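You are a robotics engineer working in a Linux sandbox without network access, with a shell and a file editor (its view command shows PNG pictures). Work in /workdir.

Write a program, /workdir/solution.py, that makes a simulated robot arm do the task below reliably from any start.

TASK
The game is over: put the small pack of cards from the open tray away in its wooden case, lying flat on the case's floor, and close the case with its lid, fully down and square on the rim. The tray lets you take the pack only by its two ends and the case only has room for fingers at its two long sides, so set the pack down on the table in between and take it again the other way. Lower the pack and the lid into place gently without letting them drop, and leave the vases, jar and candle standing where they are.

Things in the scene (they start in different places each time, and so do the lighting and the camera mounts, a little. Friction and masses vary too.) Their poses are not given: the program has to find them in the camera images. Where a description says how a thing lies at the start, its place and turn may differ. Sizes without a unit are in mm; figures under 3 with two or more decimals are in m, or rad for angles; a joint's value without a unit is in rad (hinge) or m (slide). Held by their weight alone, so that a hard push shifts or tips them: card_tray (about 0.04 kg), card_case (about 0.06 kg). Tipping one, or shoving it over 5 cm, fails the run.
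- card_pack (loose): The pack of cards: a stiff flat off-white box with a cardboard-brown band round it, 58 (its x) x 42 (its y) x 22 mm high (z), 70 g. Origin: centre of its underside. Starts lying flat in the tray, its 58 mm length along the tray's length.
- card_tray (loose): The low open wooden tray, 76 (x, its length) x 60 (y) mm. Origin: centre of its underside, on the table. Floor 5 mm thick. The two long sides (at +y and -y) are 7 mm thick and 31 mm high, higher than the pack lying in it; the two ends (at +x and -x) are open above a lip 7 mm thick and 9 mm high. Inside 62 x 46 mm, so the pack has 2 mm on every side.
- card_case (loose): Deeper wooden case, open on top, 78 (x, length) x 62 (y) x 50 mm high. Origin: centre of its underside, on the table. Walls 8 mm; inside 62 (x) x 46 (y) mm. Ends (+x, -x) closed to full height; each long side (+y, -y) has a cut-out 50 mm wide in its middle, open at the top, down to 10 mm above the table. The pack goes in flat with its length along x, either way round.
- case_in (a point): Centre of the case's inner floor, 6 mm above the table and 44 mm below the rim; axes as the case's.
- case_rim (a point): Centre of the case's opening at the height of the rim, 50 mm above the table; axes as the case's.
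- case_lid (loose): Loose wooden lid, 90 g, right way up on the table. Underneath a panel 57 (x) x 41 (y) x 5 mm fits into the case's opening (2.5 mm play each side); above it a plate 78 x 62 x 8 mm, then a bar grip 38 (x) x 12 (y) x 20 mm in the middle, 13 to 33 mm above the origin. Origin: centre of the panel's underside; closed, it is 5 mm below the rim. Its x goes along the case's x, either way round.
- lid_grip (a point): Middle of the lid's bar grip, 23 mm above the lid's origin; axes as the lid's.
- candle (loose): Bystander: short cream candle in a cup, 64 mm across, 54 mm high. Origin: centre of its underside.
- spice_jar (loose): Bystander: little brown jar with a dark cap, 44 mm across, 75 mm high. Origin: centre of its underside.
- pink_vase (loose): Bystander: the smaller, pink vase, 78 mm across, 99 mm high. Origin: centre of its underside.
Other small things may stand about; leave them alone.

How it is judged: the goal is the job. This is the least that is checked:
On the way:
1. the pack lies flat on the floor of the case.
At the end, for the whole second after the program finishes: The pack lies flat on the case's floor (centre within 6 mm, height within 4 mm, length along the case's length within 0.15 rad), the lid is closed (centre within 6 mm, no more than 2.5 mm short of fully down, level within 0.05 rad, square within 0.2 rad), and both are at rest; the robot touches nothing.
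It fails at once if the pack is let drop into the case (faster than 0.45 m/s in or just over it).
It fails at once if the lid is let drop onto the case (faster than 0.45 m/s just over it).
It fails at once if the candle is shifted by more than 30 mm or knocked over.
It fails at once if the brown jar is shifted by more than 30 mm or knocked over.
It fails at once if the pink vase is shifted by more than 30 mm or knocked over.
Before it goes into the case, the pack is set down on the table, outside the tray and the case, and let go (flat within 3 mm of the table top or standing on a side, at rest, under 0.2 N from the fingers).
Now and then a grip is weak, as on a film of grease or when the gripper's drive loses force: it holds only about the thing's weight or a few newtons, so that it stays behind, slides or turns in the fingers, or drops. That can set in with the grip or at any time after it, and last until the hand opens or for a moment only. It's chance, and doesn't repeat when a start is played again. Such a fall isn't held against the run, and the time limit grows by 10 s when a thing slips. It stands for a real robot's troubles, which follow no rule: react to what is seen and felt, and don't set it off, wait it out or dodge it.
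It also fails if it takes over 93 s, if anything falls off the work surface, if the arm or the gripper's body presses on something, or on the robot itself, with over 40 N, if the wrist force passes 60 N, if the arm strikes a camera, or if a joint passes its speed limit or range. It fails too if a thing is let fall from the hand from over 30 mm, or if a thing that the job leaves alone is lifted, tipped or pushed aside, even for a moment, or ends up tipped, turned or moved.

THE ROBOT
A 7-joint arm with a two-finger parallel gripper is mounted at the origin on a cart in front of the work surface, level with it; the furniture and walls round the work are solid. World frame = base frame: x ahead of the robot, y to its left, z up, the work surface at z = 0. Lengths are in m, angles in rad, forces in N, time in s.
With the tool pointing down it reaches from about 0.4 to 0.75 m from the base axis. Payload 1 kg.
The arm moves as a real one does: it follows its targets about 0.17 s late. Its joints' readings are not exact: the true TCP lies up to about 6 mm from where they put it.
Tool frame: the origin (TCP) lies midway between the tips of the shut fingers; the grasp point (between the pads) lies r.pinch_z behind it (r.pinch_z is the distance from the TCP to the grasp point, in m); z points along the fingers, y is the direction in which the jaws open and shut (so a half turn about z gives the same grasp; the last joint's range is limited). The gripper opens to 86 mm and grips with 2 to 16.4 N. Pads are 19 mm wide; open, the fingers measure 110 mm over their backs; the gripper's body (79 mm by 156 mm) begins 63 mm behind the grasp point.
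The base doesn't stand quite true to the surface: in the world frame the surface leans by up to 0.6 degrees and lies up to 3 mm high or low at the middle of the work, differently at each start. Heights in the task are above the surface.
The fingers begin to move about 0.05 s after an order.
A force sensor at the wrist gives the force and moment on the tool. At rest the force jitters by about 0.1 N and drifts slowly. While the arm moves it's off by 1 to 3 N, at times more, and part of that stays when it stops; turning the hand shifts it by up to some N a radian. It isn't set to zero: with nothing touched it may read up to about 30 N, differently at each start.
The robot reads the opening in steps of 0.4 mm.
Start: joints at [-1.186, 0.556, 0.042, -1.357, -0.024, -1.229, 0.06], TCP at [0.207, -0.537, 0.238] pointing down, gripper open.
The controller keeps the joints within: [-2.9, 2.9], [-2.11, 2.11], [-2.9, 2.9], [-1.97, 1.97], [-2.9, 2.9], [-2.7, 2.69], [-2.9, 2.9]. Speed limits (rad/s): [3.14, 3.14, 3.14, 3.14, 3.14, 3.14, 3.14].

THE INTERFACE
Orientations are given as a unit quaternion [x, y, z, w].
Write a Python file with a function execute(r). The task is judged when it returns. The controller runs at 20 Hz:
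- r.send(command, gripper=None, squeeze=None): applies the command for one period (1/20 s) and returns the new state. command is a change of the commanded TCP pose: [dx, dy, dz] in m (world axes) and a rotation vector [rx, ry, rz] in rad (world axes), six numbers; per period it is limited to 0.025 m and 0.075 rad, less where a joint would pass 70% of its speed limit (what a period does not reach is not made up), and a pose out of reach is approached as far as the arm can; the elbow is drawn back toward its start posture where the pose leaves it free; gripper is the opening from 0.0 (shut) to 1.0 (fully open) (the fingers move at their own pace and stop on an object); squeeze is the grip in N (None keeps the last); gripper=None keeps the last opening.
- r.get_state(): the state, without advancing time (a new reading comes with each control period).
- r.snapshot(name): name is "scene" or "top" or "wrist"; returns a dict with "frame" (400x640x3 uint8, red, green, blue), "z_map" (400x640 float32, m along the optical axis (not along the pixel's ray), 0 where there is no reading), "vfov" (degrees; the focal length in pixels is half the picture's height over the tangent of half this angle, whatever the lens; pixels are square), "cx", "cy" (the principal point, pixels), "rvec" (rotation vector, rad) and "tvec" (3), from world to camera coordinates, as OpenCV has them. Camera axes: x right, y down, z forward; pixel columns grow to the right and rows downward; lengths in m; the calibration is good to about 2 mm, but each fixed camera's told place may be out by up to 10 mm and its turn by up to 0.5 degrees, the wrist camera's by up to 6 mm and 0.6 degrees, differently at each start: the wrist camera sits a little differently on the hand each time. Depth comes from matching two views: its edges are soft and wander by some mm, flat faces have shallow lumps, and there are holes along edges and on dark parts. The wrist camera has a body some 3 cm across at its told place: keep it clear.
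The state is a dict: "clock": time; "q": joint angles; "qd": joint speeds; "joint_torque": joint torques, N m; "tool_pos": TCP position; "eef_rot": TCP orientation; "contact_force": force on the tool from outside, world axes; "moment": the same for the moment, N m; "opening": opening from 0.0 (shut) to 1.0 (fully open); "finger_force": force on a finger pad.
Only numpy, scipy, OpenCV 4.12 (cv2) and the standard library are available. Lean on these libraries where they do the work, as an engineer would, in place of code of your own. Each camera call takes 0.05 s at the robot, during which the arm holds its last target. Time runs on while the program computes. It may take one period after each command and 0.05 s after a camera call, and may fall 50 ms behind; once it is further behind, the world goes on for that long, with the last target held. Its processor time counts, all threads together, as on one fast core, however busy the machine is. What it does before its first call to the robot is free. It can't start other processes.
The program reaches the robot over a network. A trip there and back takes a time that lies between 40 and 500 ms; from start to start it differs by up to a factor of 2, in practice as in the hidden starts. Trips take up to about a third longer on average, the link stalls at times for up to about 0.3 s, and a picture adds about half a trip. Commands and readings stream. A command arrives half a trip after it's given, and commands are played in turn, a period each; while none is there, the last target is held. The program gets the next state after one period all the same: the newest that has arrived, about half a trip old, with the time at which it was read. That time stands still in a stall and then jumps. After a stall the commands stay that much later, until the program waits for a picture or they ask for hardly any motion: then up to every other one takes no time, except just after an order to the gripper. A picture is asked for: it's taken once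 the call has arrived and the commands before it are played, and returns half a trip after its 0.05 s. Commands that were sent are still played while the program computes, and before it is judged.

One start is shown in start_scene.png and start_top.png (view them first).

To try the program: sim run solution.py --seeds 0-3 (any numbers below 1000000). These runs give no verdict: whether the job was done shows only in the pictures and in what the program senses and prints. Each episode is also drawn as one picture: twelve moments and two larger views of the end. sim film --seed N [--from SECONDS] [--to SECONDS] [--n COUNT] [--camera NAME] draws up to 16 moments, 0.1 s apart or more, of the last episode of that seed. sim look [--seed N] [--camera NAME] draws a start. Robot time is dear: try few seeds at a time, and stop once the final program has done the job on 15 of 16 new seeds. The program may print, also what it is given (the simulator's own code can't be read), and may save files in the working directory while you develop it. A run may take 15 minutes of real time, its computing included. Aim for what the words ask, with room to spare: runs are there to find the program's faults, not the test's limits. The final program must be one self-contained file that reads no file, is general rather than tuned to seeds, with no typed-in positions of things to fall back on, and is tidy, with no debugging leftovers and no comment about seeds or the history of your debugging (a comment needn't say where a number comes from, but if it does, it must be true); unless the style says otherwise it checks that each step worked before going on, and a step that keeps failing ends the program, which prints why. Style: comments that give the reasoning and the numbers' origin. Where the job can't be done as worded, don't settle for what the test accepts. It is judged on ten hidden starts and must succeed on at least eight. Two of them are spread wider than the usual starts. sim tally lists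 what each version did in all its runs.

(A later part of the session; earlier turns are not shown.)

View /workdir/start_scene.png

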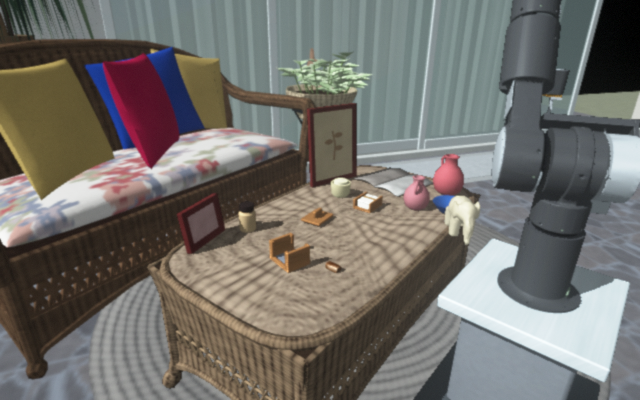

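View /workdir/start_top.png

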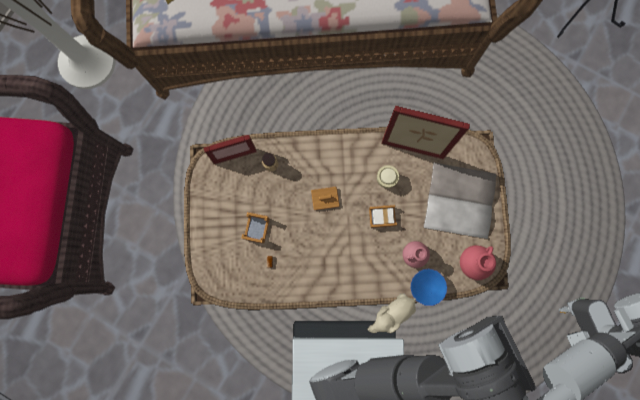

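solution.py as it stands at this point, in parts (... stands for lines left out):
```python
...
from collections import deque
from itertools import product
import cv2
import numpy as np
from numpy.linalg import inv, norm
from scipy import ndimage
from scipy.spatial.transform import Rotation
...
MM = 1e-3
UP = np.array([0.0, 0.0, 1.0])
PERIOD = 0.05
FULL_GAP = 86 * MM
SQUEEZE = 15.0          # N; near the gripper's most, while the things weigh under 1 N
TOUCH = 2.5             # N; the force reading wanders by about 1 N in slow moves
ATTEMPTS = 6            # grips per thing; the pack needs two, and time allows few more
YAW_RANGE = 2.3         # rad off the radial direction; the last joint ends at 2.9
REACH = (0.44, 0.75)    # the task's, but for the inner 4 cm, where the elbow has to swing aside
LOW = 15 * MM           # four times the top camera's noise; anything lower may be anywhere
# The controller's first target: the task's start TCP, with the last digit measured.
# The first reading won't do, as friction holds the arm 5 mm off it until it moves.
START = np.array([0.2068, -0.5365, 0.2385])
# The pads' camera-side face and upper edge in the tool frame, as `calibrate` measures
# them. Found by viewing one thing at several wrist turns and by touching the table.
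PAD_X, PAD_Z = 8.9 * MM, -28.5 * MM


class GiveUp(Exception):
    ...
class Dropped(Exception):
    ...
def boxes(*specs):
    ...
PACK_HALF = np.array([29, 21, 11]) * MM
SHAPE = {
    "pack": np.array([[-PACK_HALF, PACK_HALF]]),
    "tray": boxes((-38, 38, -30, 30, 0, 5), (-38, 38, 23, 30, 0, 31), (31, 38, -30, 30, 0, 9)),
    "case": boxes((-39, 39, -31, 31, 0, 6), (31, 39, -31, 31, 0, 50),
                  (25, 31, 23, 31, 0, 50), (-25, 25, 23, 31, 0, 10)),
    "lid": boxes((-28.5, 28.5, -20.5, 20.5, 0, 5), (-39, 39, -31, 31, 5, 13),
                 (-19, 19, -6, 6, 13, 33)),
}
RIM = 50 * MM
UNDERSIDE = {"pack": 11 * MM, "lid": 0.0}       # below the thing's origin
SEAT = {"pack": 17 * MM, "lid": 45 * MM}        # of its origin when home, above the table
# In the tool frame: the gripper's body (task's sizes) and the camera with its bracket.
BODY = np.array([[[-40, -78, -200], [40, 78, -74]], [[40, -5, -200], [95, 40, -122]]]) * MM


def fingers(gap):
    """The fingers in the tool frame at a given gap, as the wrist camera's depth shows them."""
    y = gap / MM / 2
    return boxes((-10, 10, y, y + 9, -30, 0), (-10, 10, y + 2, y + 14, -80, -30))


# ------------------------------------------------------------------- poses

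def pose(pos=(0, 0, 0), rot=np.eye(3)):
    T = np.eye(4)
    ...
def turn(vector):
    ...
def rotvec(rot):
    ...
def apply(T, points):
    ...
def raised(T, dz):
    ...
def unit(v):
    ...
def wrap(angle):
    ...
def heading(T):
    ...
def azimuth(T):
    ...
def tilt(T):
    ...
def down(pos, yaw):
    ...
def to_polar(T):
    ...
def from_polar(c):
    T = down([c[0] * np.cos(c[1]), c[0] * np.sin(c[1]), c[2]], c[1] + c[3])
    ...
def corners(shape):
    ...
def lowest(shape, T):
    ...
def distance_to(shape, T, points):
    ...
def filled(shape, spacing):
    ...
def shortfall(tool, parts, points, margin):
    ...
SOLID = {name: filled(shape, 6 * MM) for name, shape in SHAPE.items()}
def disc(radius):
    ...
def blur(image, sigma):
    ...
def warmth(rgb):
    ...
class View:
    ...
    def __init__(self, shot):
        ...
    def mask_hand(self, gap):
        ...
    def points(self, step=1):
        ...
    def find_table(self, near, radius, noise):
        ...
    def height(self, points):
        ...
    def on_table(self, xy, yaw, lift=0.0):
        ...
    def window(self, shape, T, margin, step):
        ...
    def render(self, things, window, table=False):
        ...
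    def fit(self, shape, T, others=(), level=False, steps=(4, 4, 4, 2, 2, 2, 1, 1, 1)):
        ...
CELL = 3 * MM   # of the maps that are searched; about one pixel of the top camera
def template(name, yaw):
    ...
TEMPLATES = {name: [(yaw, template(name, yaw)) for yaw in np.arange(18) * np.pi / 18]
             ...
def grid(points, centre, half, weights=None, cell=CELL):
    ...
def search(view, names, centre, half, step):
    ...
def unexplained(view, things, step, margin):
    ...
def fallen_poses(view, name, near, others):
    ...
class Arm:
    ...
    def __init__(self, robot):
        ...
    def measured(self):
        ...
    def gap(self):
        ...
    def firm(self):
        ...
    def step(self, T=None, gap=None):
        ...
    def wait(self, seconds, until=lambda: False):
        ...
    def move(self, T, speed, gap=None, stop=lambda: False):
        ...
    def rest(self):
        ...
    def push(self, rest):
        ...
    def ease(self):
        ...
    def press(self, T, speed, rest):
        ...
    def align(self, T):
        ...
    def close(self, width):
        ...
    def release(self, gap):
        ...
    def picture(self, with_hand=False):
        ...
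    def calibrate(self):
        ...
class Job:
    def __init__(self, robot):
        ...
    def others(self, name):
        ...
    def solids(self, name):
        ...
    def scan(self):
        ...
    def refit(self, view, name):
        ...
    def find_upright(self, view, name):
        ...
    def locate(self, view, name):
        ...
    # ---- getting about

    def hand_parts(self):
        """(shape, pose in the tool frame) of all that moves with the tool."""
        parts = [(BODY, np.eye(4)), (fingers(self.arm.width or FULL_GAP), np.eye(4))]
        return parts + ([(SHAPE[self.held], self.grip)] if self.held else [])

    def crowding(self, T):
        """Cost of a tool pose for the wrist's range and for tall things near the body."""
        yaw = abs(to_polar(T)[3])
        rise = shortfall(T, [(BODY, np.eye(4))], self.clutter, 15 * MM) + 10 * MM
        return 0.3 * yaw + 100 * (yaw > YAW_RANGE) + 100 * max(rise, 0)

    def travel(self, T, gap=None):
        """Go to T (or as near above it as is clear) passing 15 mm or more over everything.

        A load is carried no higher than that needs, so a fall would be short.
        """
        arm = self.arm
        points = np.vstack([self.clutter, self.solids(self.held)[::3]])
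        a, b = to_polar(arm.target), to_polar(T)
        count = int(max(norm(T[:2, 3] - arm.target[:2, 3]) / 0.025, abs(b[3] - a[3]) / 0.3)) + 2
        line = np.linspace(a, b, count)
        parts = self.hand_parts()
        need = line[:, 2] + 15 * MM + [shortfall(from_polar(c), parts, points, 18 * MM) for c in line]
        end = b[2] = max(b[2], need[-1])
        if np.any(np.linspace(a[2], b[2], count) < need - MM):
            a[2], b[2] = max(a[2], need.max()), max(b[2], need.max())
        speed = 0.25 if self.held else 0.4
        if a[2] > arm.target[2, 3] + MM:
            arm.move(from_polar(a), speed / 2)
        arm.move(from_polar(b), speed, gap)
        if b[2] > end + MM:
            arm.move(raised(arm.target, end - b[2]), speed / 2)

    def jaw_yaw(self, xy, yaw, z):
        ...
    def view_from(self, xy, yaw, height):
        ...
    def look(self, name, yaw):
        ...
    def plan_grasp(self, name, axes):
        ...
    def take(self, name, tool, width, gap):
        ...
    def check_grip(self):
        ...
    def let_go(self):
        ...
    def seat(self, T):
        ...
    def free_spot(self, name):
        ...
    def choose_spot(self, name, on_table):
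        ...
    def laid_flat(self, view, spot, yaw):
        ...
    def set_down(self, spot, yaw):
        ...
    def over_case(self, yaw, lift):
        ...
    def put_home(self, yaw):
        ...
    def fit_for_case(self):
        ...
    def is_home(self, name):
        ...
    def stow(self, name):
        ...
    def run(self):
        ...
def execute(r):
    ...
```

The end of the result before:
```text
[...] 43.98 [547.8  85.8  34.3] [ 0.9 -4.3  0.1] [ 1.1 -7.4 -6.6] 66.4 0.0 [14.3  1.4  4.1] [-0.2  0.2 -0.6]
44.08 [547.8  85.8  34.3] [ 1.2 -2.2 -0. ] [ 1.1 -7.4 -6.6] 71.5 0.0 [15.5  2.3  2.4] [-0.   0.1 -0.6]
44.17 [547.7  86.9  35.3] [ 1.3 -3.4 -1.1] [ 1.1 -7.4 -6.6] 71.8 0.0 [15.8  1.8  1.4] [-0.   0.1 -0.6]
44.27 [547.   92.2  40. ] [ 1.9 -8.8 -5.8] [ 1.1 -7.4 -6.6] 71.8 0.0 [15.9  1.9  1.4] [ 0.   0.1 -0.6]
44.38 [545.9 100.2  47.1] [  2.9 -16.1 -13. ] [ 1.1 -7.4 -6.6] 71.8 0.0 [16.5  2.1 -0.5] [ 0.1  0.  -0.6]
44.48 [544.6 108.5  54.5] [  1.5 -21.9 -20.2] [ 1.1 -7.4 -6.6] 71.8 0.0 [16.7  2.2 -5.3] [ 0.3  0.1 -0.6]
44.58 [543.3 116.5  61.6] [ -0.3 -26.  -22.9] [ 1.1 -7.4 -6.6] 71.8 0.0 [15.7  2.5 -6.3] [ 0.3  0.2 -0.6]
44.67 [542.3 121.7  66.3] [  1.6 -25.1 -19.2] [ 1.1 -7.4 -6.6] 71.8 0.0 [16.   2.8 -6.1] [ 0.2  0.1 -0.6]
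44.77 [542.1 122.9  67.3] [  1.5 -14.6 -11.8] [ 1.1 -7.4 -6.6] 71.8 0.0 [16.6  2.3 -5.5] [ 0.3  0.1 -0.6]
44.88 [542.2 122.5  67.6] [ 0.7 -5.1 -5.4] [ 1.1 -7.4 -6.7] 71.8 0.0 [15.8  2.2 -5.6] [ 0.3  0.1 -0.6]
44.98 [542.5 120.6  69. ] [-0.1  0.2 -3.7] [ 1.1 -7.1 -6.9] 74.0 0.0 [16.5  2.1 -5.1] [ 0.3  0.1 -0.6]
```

```bash
cd /workdir; python3 - <<'E'
s=open('solution.py').read()
def sub(a,b,new):
    global s
    i=s.index(a); j=s.index(b,i); s=s[:i]+new+s[j:]
def rep(a,b):
    global s
    assert a in s,a
    s=s.replace(a,b)
sub("    def crowding(","    def travel(",'''    def obstacles(self):
        return np.vstack([self.clutter, self.solids(self.held)[::3]])

    def crowding(self, T):
        """Cost of a tool pose: the wrist's turn, the camera hanging low, things near the body."""
        yaw = abs(to_polar(T)[3])
        rise = shortfall(T, [(BODY, np.eye(4))], self.obstacles(), 15 * MM) + 10 * MM
        return 0.3 * yaw + 100 * (yaw > YAW_RANGE) + 3 * max(-T[2, 0], 0) + 100 * max(rise, 0)

''')
rep("        points = np.vstack([self.clutter, self.solids(self.held)[::3]])\n","        points = self.obstacles()\n")
sub("# In the tool frame: the gripper's body","\n\ndef fingers",'''# In the tool frame: the gripper's body (the task's sizes), a box round the camera's
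# told place and its bracket, and the wrist behind them (by eye).
BODY = np.array([[[-40, -78, -200], [40, 78, -74]], [[40, -5, -200], [95, 40, -122]],
                 [[-55, -55, -380], [55, 55, -200]]]) * MM
''')
open('solution.py','w').write(s)
E
sed -n '/^# -* motion/,$p' solution.py
```

```text
# ------------------------------------------------------------------ motion

class Arm:
    """Streams smooth moves, keeps track of the commanded pose and watches the grip."""

    def __init__(self, robot):
        self.robot = robot
        self.state = robot.get_state()
        self.target = down(START, heading(self.measured()))
        self.forces = deque([self.state["contact_force"]], maxlen=6)
        self.gap_order = FULL_GAP
        self.width = None       # of the held thing
        self.mounts = []        # told camera pose in the tool frame, one per picture
        self.mount_error = np.zeros(3)

    def measured(self):
        return pose(self.state["tool_pos"], Rotation.from_quat(self.state["eef_rot"]).as_matrix())

    def gap(self):
        return self.state["opening"] * FULL_GAP

    def firm(self):
        return self.state["finger_force"] > 0.5 * SQUEEZE

    def step(self, T=None, gap=None):
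        """One period towards pose T; the gripper gets an order only when it changes."""
        T = self.target if T is None else T
        command = np.r_[T[:3, 3] - self.target[:3, 3], rotvec(T[:3, :3] @ self.target[:3, :3].T)]
        order = None
        if gap is not None and gap != self.gap_order:
            self.gap_order, order = gap, gap / FULL_GAP
        self.state = self.robot.send(command, gripper=order, squeeze=None if order is None else SQUEEZE)
        self.target = T
        self.forces.append(self.state["contact_force"])
        if self.width and self.gap() < self.width - 5 * MM:
            self.width = None
            raise Dropped

    def wait(self, seconds, until=lambda: False):
        for _ in range(round(seconds / PERIOD)):
            if until():
                return True
            self.step()
        return until()

    def move(self, T, speed, gap=None, stop=lambda: False):
        """Go to T at a top speed, with 0.3 s ramps; returns True if `stop` cut it short."""
        a, b = to_polar(self.target), to_polar(T)
        d = b - a
        length = norm([d[0], d[1] * max(a[0], b[0]), d[2]])
        # 1.35 rad/s stays under the controller's 1.5, beyond which motion would be lost.
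        seconds = max(length / speed, norm([d[1] + d[3], 1.5 * d[4], 1.5 * d[5]]) / 1.35)
        rate = np.convolve(np.ones(int(seconds / PERIOD) + 1), np.hanning(8)[1:-1])
        for share in np.cumsum(rate) / rate.sum():
            self.step(from_polar(a + share * d), gap)
            if stop():
                return True
        return False

    def rest(self):
        """The vertical force reading just now; the sensor has no fixed zero."""
        return np.median(self.forces, axis=0)[2]

    def push(self, rest):
        """Upward force beyond a resting value; two readings must agree, as one may be a jolt."""
        return min(self.forces[-1][2], self.forces[-2][2]) - rest

    def ease(self):
        """Take the push off after a contact: the controller would go on building it up."""
        self.step(raised(self.target, max(self.state["tool_pos"][2] + 0.3 * MM - self.target[2, 3], 0)))

    def press(self, T, speed, rest):
        """Move down to T and wait until the arm is there (False) or feels a contact (True).

        The link is too slow to stop this stiff arm (10 N/mm, measured) on contact, so T
        should lie only a little beyond where one may come.
        """
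        if not self.move(T, speed, stop=lambda: self.push(rest) > TOUCH):
            self.wait(1.5, lambda: self.push(rest) > TOUCH or self.state["tool_pos"][2] < T[2, 3] + 0.3 * MM)
        touched = self.push(rest) > TOUCH
        if touched:
            self.ease()
        return touched

    def align(self, T):
        """Go to T and wait until the readings put the tool within 0.6 mm of it, seen from above.

        A joint that reverses sticks for a second or so, with the tool up to 2 mm off.
        An error that outlasts that is an offset in the command, and is taken out.
        """
        for _ in range(2):
            self.move(T, 0.04)
            if self.wait(2.0, lambda: norm(self.state["tool_pos"][:2] - T[:2, 3]) < 0.6 * MM
                         and self.state["tool_pos"][2] < T[2, 3] + 2.5 * MM):
                return
            self.target = self.measured()
        self.move(T, 0.04)

    def close(self, width):
        """Grip; True if the fingers stop at the thing's width and press on it."""
        self.step(gap=0.0)
        if self.wait(1.8, self.firm) and abs(self.gap() - width) < 4 * MM:
            self.width = width
        return self.width is not None

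    def release(self, gap):
        self.width = None
        self.step(gap=min(gap, FULL_GAP))
        if not self.wait(2.0, lambda: self.gap() > self.gap_order - 3 * MM):
            raise GiveUp("the gripper does not open")

    def picture(self, with_hand=False):
        """Wrist picture, once the arm has caught up with its target (it lags by 0.17 s)."""
        self.wait(0.3)
        view = View(self.robot.snapshot("wrist"))
        self.state = self.robot.get_state()
        # The state is not read at the picture's moment, so the tool's pose is derived from
        # the camera's, through the told mount: a constant, for which the median stands.
        mount = inv(self.measured()) @ view.camera
        self.mounts.append(np.r_[mount[:3, 3], rotvec(mount)])
        mount = np.median(self.mounts, axis=0)
        view.tool = view.camera @ inv(pose(mount[:3], turn(mount[3:])))
        view.camera[:3, 3] -= view.tool[:3, :3] @ self.mount_error
        if not with_hand:
            view.mask_hand(self.gap())
        # Friction leaves up to 3 mm; more means that the controller cut a move short.
        if (norm(view.tool[:3, 3] - self.target[:3, 3]) > 6 * MM
                or norm(rotvec(inv(view.tool) @ self.target)) > 0.04):
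            self.wait(0.6)
            off = inv(self.measured()) @ self.target
            if norm(off[:3, 3]) > 6 * MM or norm(rotvec(off)) > 0.04:
                self.target = self.measured()
        return view

    def calibrate(self):
        """Find how far the wrist camera sits from its told place, from the open ochre pads."""
        view = self.picture(with_hand=True)
        p, rgb = view.points()
        p = apply(inv(view.tool), p)
        # Warmth is about 1 on the pads and 0 on the grey fingers.
        pads = p[(abs(p[:, 2] + 0.015) < 0.025) & (abs(p[:, 0]) < 0.02)
                 & (abs(abs(p[:, 1]) - FULL_GAP / 2) < 0.015) & (warmth(rgb) > 0.5)]
        sides = [pads[pads[:, 1] * s > 0] for s in (-1, 1)]
        if min(map(len, sides)) < 100:
            raise GiveUp("the wrist camera does not see the finger pads")
        self.mount_error = np.array([np.percentile(pads[:, 0], 90) - PAD_X,
                                     np.mean([s[:, 1].mean() for s in sides]),
                                     np.percentile(pads[:, 2], 3) - PAD_Z])


# --------------------------------------------------------------------- job

class Job:
    def __init__(self, robot):
        self.arm = Arm(robot)
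        self.at = {}            # last known pose of each thing
        self.clutter = None     # points of everything else that stands about
        self.held = None        # name of the thing in the hand
        self.grip = None        # its pose in the tool frame
        self.survey = None      # the last picture taken with an empty hand

    # ---- what is where

    def others(self, name):
        """(shape, pose) of the things near enough to the named one to share its pixels."""
        return [(SHAPE[n], T) for n, T in self.at.items()
                if n != name and norm(T[:2, 3] - self.at[name][:2, 3]) < 0.16]

    def solids(self, name):
        """Points all through the things other than the named one."""
        return np.vstack([apply(T, SOLID[n]) for n, T in self.at.items() if n != name])

    def scan(self):
        """Find the three things and the clutter with the top camera; calibrate the wrist's."""
        top = View(self.arm.robot.snapshot("top"))
        self.arm.calibrate()
        centre, half = np.array([0.56, 0.0]), np.array([0.3, 0.55])     # the reach, and a margin
        top.find_table(centre, 0.3, 3 * MM)
        for name, (T, cost) in search(top, TEMPLATES, centre, half, 1).items():
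            if cost > 0.7:
                raise GiveUp(f"the top camera does not find the {name}")
            self.at[name] = T
        self.at["pack"] = raised(self.at["tray"], 16 * MM)
        p = top.points()[0]
        p[:, 2] = top.height(p)     # drops the top camera's error in height
        p = p[(p[:, 2] > LOW) & (norm(p[:, :2], axis=1) < 1.0) & (p[:, 0] > 0.15)]
        along = unit(START[:2])     # the arm itself stands over the line to its start
        p = p[abs(p[:, 0] * along[1] - p[:, 1] * along[0]) > 0.16]
        for name, T in self.at.items():
            p = p[(distance_to(SHAPE[name], T, p) > 15 * MM) | (p[:, 2] > 65 * MM)]
            T[2, 3] -= top.on_table(T[:2, 3], 0)[2, 3]
        p = p[np.argsort(-p[:, 2])]     # keep the highest point of each 8 mm cell
        self.clutter = p[np.unique(np.round(p[:, :2] / (8 * MM)), axis=0, return_index=True)[1]]

    def refit(self, view, name):
        """Update the tray or the case, which may have been nudged; False if it doesn't match."""
        T = view.on_table(self.at[name][:2, 3], heading(self.at[name]))
        T, match = view.fit(SHAPE[name], T, self.others(name), level=True)
        if match > 0.7:
            self.at[name] = T
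        return match > 0.7

    def find_upright(self, view, name):
        """Place a thing known only to 2 or 3 cm, then refine; returns how far off it was."""
        old = self.at[name]
        self.at[name] = search(view, [name], old[:2, 3], 0.1, 3)[name][0]
        if name == "tray":
            self.at["pack"] = raised(self.at["tray"], 16 * MM)
        if not self.refit(view, name):
            raise GiveUp(f"the wrist camera does not find the {name}")
        return self.at[name][:2, 3] - old[:2, 3]

    def locate(self, view, name):
        """Measure the pack or the lid, however it lies; False if it is not in the picture.

        A true pose matches 0.93 or better; the bevelled edges account for the rest.
        """
        guess = self.at[name]
        near = [n for n, P in self.at.items() if n != name and norm(P[:2, 3] - guess[:2, 3]) < 0.13
                and n != "pack"]
        T, match = view.fit(SHAPE[name], guess, self.others(name))
        if match < 0.88:
            del self.at[name]
            for n in near:      # its fall may have moved them
                self.refit(view, n)
            others = [(SHAPE[n], P) for n, P in self.at.items()]
            for start in fallen_poses(view, name, guess[:2, 3], others):
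                P, m = view.fit(SHAPE[name], start, others, steps=(6, 6, 6, 4, 4, 4, 2, 2, 2, 1, 1))
                if m > match:
                    T, match = P, m
                if match >= 0.88:
                    break
        self.at[name] = T if match > 0.6 else guess
        if near and match > 0.6:
            for n in near:
                self.refit(view, n)
            self.at[name], match = view.fit(SHAPE[name], T, self.others(name), steps=(2, 2, 1, 1))
        return match > 0.78

    # ---- getting about

    def hand_parts(self):
        """(shape, pose in the tool frame) of all that moves with the tool."""
        parts = [(BODY, np.eye(4)), (fingers(self.arm.width or FULL_GAP), np.eye(4))]
        return parts + ([(SHAPE[self.held], self.grip)] if self.held else [])

    def obstacles(self):
        return np.vstack([self.clutter, self.solids(self.held)[::3]])

    def crowding(self, T):
        """Cost of a tool pose: the wrist's turn, the camera hanging low, things near the body."""
        yaw = abs(to_polar(T)[3])
        rise = shortfall(T, [(BODY, np.eye(4))], self.obstacles(), 15 * MM) + 10 * MM
        return 0.3 * yaw + 100 * (yaw > YAW_RANGE) + 3 * max(-T[2, 0], 0) + 100 * max(rise, 0)

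    def travel(self, T, gap=None):
        """Go to T (or as near above it as is clear) passing 15 mm or more over everything.

        A load is carried no higher than that needs, so a fall would be short.
        """
        arm = self.arm
        points = self.obstacles()
        a, b = to_polar(arm.target), to_polar(T)
        count = int(max(norm(T[:2, 3] - arm.target[:2, 3]) / 0.025, abs(b[3] - a[3]) / 0.3)) + 2
        line = np.linspace(a, b, count)
        parts = self.hand_parts()
        need = line[:, 2] + 15 * MM + [shortfall(from_polar(c), parts, points, 18 * MM) for c in line]
        end = b[2] = max(b[2], need[-1])
        if np.any(np.linspace(a[2], b[2], count) < need - MM):
            a[2], b[2] = max(a[2], need.max()), max(b[2], need.max())
        speed = 0.25 if self.held else 0.4
        if a[2] > arm.target[2, 3] + MM:
            arm.move(from_polar(a), speed / 2)
        arm.move(from_polar(b), speed, gap)
        if b[2] > end + MM:
            arm.move(raised(arm.target, end - b[2]), speed / 2)

    def jaw_yaw(self, xy, yaw, z):
        """Of the two turns that give the same grasp, the one that suits wrist and neighbours."""
        return min((yaw, yaw + np.pi), key=lambda a: self.crowding(down([*xy, z], a)))

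    def view_from(self, xy, yaw, height):
        """Picture of a place with the empty hand; 0.1 m up, it shows between the open fingers."""
        c = to_polar(down([*xy, height], yaw))
        c[0], c[3] = np.clip(c[0], *REACH), np.clip(c[3], -YAW_RANGE, YAW_RANGE)
        self.travel(from_polar(c), FULL_GAP)
        self.survey = self.arm.picture()
        self.survey.find_table(xy, 0.12, 0.7 * MM)
        return self.survey

    def look(self, name, yaw):
        """Go and measure a thing; if it isn't where it was left, search from higher up."""
        for height in (0.10, 0.20, 0.28):
            view = self.view_from(self.at[name][:2, 3], yaw, height)
            if self.locate(view, name):
                if norm(self.at[name][:2, 3] - view.tool[:2, 3]) > 0.06:    # only at the picture's edge
                    self.locate(self.view_from(self.at[name][:2, 3], yaw, 0.11), name)
                return
        raise GiveUp(f"the {name} cannot be found lying in a way that it can be taken")

    # ---- taking hold

    def plan_grasp(self, name, axes):
        """Best free grasp as (tool pose, width, opening), the jaws along one of `axes`, first preferred."""
        view, T = self.survey, self.at[name]
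        up = view.table[:3, 2]
        shapes = [(SHAPE[n], P) for n, P in self.at.items()]
        points = np.vstack([unexplained(view, shapes, 3, 10 * MM), self.solids(name)])
        points = points[norm(points[:, :2] - T[:2, 3], axis=1) < 0.2]
        if name == "pack":
            centre, half, face = T[:3, 3], PACK_HALF, np.argmax(abs(T[2, :3]))
        else:       # the bar
            centre, half, face = apply(T, np.array([0, 0, 23 * MM])), np.array([19, 6, 10]) * MM, 2
        normal = T[:3, face] * np.sign(T[2, face])
< truncated lines 315-325 >
...aw, normal = unit(jaw - (jaw @ up) * up), up
            back = normal + upright * (up - normal)
            back = unit(back - (back @ jaw) * jaw)
            tool = pose(centre + back * (half[face] - deepest + less),
                        np.column_stack([np.cross(jaw, -back), jaw, -back]))
            wrist = norm((tool[:3, 3] + 0.3 * back)[:2])    # the wrist is some 0.3 m behind the tips
            cost = (4 * rank + 0.5 * upright + tilt(tool) + 200 * less + 100 * (16 * MM - play)
                    + 50 * abs(wrist - np.clip(wrist, *REACH)) + self.crowding(tool)
                    + 0.2 * abs(to_polar(tool)[3] - to_polar(self.arm.target)[3]))
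            options.append((cost, tool, 2 * half[axis], 2 * half[axis] + play))
        for cost, tool, width, gap in sorted(options, key=lambda o: o[0]):
            hand = np.vstack([fingers(gap), fingers(width), BODY])
            if (cost < 100 and view.height(apply(tool, corners(hand))).min() > 3 * MM
                    and np.sum(distance_to(hand, tool, points) < 2 * MM) < 3):
                return tool, width, gap
        raise GiveUp(f"there is no room for the fingers round the {name}")

    def take(self, name, tool, width, gap):
        """Grip a thing and lift it clear; False if the grip didn't take."""
        arm = self.arm
        above = tool @ pose([0, 0, -0.03])
        self.travel(above, gap)
        if arm.target[2, 3] > above[2, 3] + MM and tilt(tool) > 0.06:
            arm.move(above, 0.1)
        arm.move(tool, 0.08)
        arm.wait(0.3)
        if not arm.close(width):
            print(f"The grip on the {name} did not take.")
            arm.release(gap)
            arm.move(above, 0.1)
            return False
        self.held, self.grip = name, inv(arm.measured()) @ self.at[name]
        self.grip[1, 3] = 0     # the jaws have centred it
        # Straight up, until its underside is 12 mm over the walls round it.
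        walls = [lowest(SHAPE[n], self.at[n]) + SHAPE[n][:, 1, 2].max() for n in ("tray", "case")
                 if norm(self.at[n][:2, 3] - tool[:2, 3]) < 0.08]
        bottom = lowest(SHAPE[name], self.at[name])
        arm.move(raised(arm.target, max([bottom + 15 * MM] + walls) + 12 * MM - bottom), 0.08)
        return True

    def check_grip(self):
        """Picture of the held thing; returns (view, how far it has moved in the fingers).

        The distance is that of the corner that moved most, infinite if nothing matches.
        """
        view, name = self.arm.picture(), self.held
        view.find_table(view.tool[:2, 3], 0.13, 0.7 * MM)
        self.at[name] = view.tool @ self.grip
        best, match = None, 0.0
        # Between the pads it can only slide down or turn about the jaws' axis.
        for slide, pitch in product((0, 8 * MM), (0, -0.35, 0.35, -0.8, 0.8)):
            pivot = pose([0, 0, slide - 7 * MM], turn([0, pitch, 0])) @ pose([0, 0, 7 * MM])
            T, m = view.fit(SHAPE[name], view.tool @ pivot @ self.grip, self.others(name))
            if m > match:
                best, match = T, m
            if match > 0.85:
                break
        if match < 0.7:
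            return view, np.inf
        points = corners(SHAPE[name])
        moved = norm(apply(best, points) - apply(self.at[name], points), axis=-1).max()
        self.at[name], self.grip = best, inv(view.tool) @ best
        return view, moved

    def let_go(self):
        """Open by 14 mm and draw the fingers straight back, out of the case if they are in it."""
        arm, name = self.arm, self.held
        self.at[name] = arm.measured() @ self.grip
        self.held = None
        arm.release(arm.width + 14 * MM)
        arm.move(arm.target @ pose([0, 0, -0.05]), 0.12)

    # ---- putting down

    def seat(self, T):
        """Lower the load until it bears, the tool near T; False if it sticks well above."""
        arm = self.arm
        if arm.target[2, 3] > T[2, 3] + 8 * MM:
            rest = arm.rest()
            # In a faster move the force reading is off by up to 3 N, hence the higher bar.
            if arm.move(raised(T, 4 * MM), 0.05, stop=lambda: arm.push(rest) > 2.5 * TOUCH):
                arm.ease()
                return False
        # Heights are good to about 0.5 mm. If even 2 mm beyond brings no push, the
        # load is down all the same, and is sliding up in a weak grip.
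        rest = arm.rest()
        for beyond in (0.7 * MM, 1.4 * MM, 2.1 * MM):
            if arm.press(raised(T, -beyond), 0.015, rest):
                break
        return arm.state["tool_pos"][2] < T[2, 3] + 3 * MM

    def free_spot(self, name):
        """A bare place in the last survey picture, near the way from the thing to the case."""
        view, T, cell = self.survey, self.at[name], 5 * MM
        p = view.points(3)[0]
        start, towards = T[:2, 3], self.at["case"][:2, 3]
        own = distance_to(SHAPE[name], T, p) < 5 * MM
        flat = abs(view.height(p)) < 4.5 * MM
        bare, first = grid(p[flat], start, 0.3, cell=cell)
        taken = grid(p[~flat & ~own], start, 0.3, cell=cell)[0] > 1
        taken |= grid(self.solids(name), start, 0.3, cell=cell)[0] > 0      # they may be hidden under it
        xy = first + np.moveaxis(np.indices(bare.shape), 0, -1) * cell
        # The thing's own place counts as bare, with the strip that it hides.
        bare = ndimage.binary_closing((bare > 0) | (norm(xy - start, axis=-1) < 0.055), iterations=2)
        room = ndimage.distance_transform_edt(bare & ~taken) * cell
        radius = norm(xy, axis=-1)
        # The open fingers reach 51 mm from the middle, the lid's corners 50 mm.
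        cost = (1.2 * norm(xy - start, axis=-1) + norm(xy - towards, axis=-1) - 3 * np.minimum(room, 0.085)
                + 5 * abs(radius - np.clip(radius, REACH[0] + 0.05, REACH[1] - 0.07)))
        cost[(room < 0.062) | (radius < REACH[0]) | (radius > REACH[1])] = np.inf
        tall = self.clutter[self.clutter[:, 2] > 0.065, :2]
        for i in np.argsort(cost, axis=None)[:np.isfinite(cost).sum()]:
            spot = xy.reshape(-1, 2)[i]
            # The gripper's body sweeps 88 mm as it turns.
            if norm(tall - spot, axis=1).min(initial=1) > 0.105:
                return spot
        return None

    def choose_spot(self, name, on_table):
        """Where to set a thing down: chosen before it is taken, while the view is free."""
        spot = self.free_spot(name)
        if spot is None and on_table:
            return self.at[name][:2, 3].copy()
        if spot is None:    # from higher up more of the table shows
            self.view_from(self.at[name][:2, 3], heading(self.arm.target), 0.28)
            spot = self.free_spot(name)
        if spot is None:
            raise GiveUp(f"there is no free place on the table for the {name}")
        return spot

    def laid_flat(self, view, spot, yaw):
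        """Tool pose that lays the load flat on the table at `spot`, the camera side towards `yaw`."""
        parts = [(SHAPE[self.held], self.grip), (np.vstack([fingers(FULL_GAP), BODY]), pose([0, 0, 3 * MM]))]
        axes = self.grip[:3, :3]
        if abs(axes[1, 2]) > 0.7:   # a pack held by its flats can only be stood on its side for now
            axes = np.roll(axes, 2 - np.argmax(abs(axes[2])), axis=1)
        options = []
        for flip in (np.eye(3), np.diag([1, -1, -1])):      # which face goes up
            rot = axes @ flip
            if rot[2, 2] > 0.3:     # that face looks away from the hand
                continue
            c = to_polar(view.on_table(spot, 0) @ inv(pose(rot=rot)))
            lean = np.arccos(np.clip(-rot[2, 2], -1, 1))
            # A pack that stood on a side is leant by 0.85 rad, well past its tipping point
            # (0.48), to settle flat when let go. The arm has room for that across the radial.
            for off_radial in (-np.pi / 2, np.pi / 2) if lean > 0.5 else (wrap(yaw - c[1]),):
                axis = (turn((off_radial - c[3]) * UP) @ [*c[4:], 0])[:2]
                T = from_polar([*c[:3], off_radial, *axis * min(1, 0.85 / (norm(axis) + 1e-9))])
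                T[:2, 3] -= (T @ self.grip)[:2, 3] - spot
                options.append(raised(T, -min(view.height(apply(T @ P, corners(shape))).min()
                                              for shape, P in parts)))
        return min(options, key=lambda T: self.crowding(T) + norm(rotvec(inv(T) @ self.arm.target)))

    def set_down(self, spot, yaw):
        """Put the load on the table and let go."""
        arm = self.arm
        self.travel(raised(self.laid_flat(self.survey, spot, yaw), 0.03))
        view, moved = self.check_grip()
        T = self.laid_flat(view, spot, yaw)
        arm.move(pose([*T[:2, 3], arm.target[2, 3]], T[:3, :3]), 0.1)
        if np.isinf(moved):     # how it hangs is unknown: feel for the table in small steps
            rest = arm.rest()
            while arm.target[2, 3] > T[2, 3]:
                if arm.press(raised(arm.target, -3 * MM), 0.03, rest):
                    break
        else:
            self.seat(T)
        self.let_go()

    def over_case(self, yaw, lift):
        """Tool pose that has the load square in the case, its origin `lift` above the table."""
        flips = [np.diag(d) for d in ((1, 1, 1), (-1, -1, 1), (1, -1, -1), (-1, 1, -1))]
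        options = [self.at["case"] @ pose(lift * UP, flip) @ inv(self.grip) for flip in flips]
        return min(options, key=lambda T: norm(rotvec(inv(T) @ down(T[:3, 3], yaw))))

    def put_home(self, yaw):
        """Put the load in or on the case and let go; False if it had better be taken anew."""
        arm, name = self.arm, self.held
        entry = RIM + UNDERSIDE[name]
        self.travel(self.over_case(yaw, entry + 15 * MM))
        for _ in range(3):
            # From here the camera sees past the load to the case's near end wall.
            arm.move(self.over_case(yaw, entry + 11 * MM), 0.05)
            view, moved = self.check_grip()
            if np.isinf(moved) or not self.fit_for_case():
                return False
            if not self.refit(view, "case"):
                return False
            arm.align(self.over_case(yaw, entry + 3 * MM))
            # Just 1.5 mm into the opening first: a miss is then a light touch on the rim.
            if (not arm.press(self.over_case(yaw, entry - 1.5 * MM), 0.02, arm.rest())
                    and self.seat(self.over_case(yaw, SEAT[name]))):
                self.let_go()
                return True
            print(f"The {name} caught on the case; lifting it to aim again.")
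            arm.move(raised(arm.target, self.over_case(yaw, entry + 11 * MM)[2, 3] - arm.target[2, 3]), 0.05)
        return False

    def fit_for_case(self):
        """Whether the load is held across its width, near enough flat, and not by its very top."""
        top = apply(self.grip, corners(SHAPE[self.held]))[..., 2].min()
        return abs(self.grip[1, 1]) > 0.9 and tilt(self.grip) < 0.3 and top < -4 * MM

    # ---- the two stages

    def is_home(self, name):
        """Whether a thing lies as the task asks, with some 40% of each tolerance to spare."""
        T = inv(self.at["case"]) @ self.at[name]
        # The walls hide the pack's ends, so its x is measured poorly; but flat on the
        # floor between them it cannot be more than 2 mm off.
        along, depth, lean = (8 * MM, 2.5 * MM, 0.06) if name == "pack" else (4 * MM, 1.5 * MM, 0.03)
        return (abs(T[0, 3]) < along and abs(T[1, 3]) < 4 * MM and abs(T[2, 3] - SEAT[name]) < depth
                and tilt(T) < lean and abs(T[1, 0]) < 0.1)

    def stow(self, name):
        """Bring the pack or the lid home, starting from a fresh measurement of it."""
        arm = self.arm
        rested = name == "lid"      # the pack has to lie on the table before it goes in
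        for attempt in range(ATTEMPTS + 1):
            T = self.at[name]
            if rested and self.is_home(name):
                return
            if attempt == ATTEMPTS:
                raise GiveUp(f"the {name} is not in place after {ATTEMPTS} grips")
            on_table = (abs(self.survey.height(apply(T, corners(SHAPE[name]))).min()) < 2.5 * MM
                        and np.abs(T[2, :3]).max() > np.cos(0.06))
            rested = rested or on_table
            case = self.at["case"]
            yaw = self.jaw_yaw(case[:2, 3], heading(case), SEAT[name])
            spot = self.choose_spot(name, on_table)
            # The pack's thickness is the last resort, for one that has fallen on its side.
            axes = (1,) if name == "lid" else (1, 0, 2) if rested else (0, 1, 2)
            tool, width, gap = self.plan_grasp(name, axes)
            next_yaw = heading(tool)
            try:
                if self.take(name, tool, width, gap):
                    # Closing squares and centres the thing by a few mm; more is a slip.
                    sound = self.check_grip()[1] < 6 * MM and arm.firm()
                    if not (rested and sound and self.fit_for_case() and self.put_home(yaw)):
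                        # Laid so that the next grip, across its width, is square to the case.
                        turns = (yaw,) if abs(self.grip[1, 1]) > 0.9 else (yaw - np.pi / 2, yaw + np.pi / 2)
                        self.set_down(spot, min(turns, key=lambda a: abs(wrap(a - azimuth(arm.target)))))
                    next_yaw = yaw
            except Dropped:
                print(f"The {name} slipped from the fingers.")
                self.at[name] = self.survey.on_table(arm.state["tool_pos"], heading(arm.measured() @ self.grip),
                                                     UNDERSIDE[name])
                self.held, next_yaw = None, heading(arm.target)
                arm.move(raised(arm.target, max(0.1 - arm.target[2, 3], 0)), 0.12)
            self.look(name, next_yaw)

    def run(self):
        self.scan()
        case = self.at["case"]
        view = self.view_from(case[:2, 3], self.jaw_yaw(case[:2, 3], heading(case), 14 * MM), 0.14)
        shift = self.find_upright(view, "case")
        # The top camera's error is much the same all over the table.
        self.clutter[:, :2] += shift
        for name in ("tray", "pack", "lid"):
            self.at[name][:2, 3] += shift
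        tray = self.at["tray"]
        # From 0.18 m the picture also takes in the table round the tray, to choose a free place.
        view = self.view_from(tray[:2, 3], self.jaw_yaw(tray[:2, 3], heading(tray) + np.pi / 2, 13 * MM), 0.18)
        self.find_upright(view, "tray")
        if not self.locate(view, "pack"):
            raise GiveUp("the pack is not in the tray")
        self.stow("pack")
        lid = self.at["lid"]
        self.look("lid", self.jaw_yaw(lid[:2, 3], heading(lid), 17 * MM))
        self.stow("lid")


def execute(r):
    try:
        Job(r).run()
        print("Done: the pack is in the case and the lid is closed.")
    except GiveUp as reason:
        print(f"Stopped: {reason}.")
```

```bash
cd /workdir; python3 - <<'E'
s=open('solution.py').read()
def rep(a,b):
    global s
    assert a in s,a
    s=s.replace(a,b)
rep('''        self.forces.append(self.state["contact_force"])
        if self.width and''','''        self.forces.append(self.state["contact_force"])
        self.watch_load()

    def watch_load(self):
        """A lost load shows as the fingers closing in; 5 mm is far beyond their reading's step."""
        if self.width and''')
rep('''        self.state = self.robot.get_state()
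        # The state is not''','''        self.state = self.robot.get_state()
        self.watch_load()
        # The state is not''')
rep("A true pose matches 0.93 or better","A true pose matches 0.9 or better")
rep("Friction leaves up to 3 mm;","Friction leaves up to 4 mm;")
rep("with some 40% of each tolerance to spare","with a third or more of each tolerance to spare")
rep("as friction holds the arm 5 mm off it until it moves","as the arm rests 5 mm off it until it first moves")
rep('''            if np.isinf(moved) or not self.fit_for_case():
                return False
            if not self.refit(view, "case"):
                return False
''','''            if np.isinf(moved) or not self.fit_for_case() or not self.refit(view, "case"):
                return False
''')
rep('''            cost = (4 * rank''','''            # The preferred axis comes first, then full depth, full play and an easy posture.
            cost = (4 * rank''')
open('solution.py','w').write(s)
E
rm -f pics/look_*; for s in $(seq 100 129); do sim look --seed $s --camera top; done > looks.txt; python3 -c "
import cv2,numpy as np
fs=[l.split()[-1] for l in open('looks.txt')]
ims=[cv2.imread(f)[100:320,180:520].copy() for f in fs]
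for k,i in enumerate(ims): cv2.putText(i,str(100+k),(4,14),0,.5,(255,255,255),1)
cv2.imwrite('m.png',cv2.resize(np.vstack([np.hstack(ims[i:i+5]) for i in range(0,30,5)]),None,fx=1.2,fy=1.2))"
```

View /workdir/m.png

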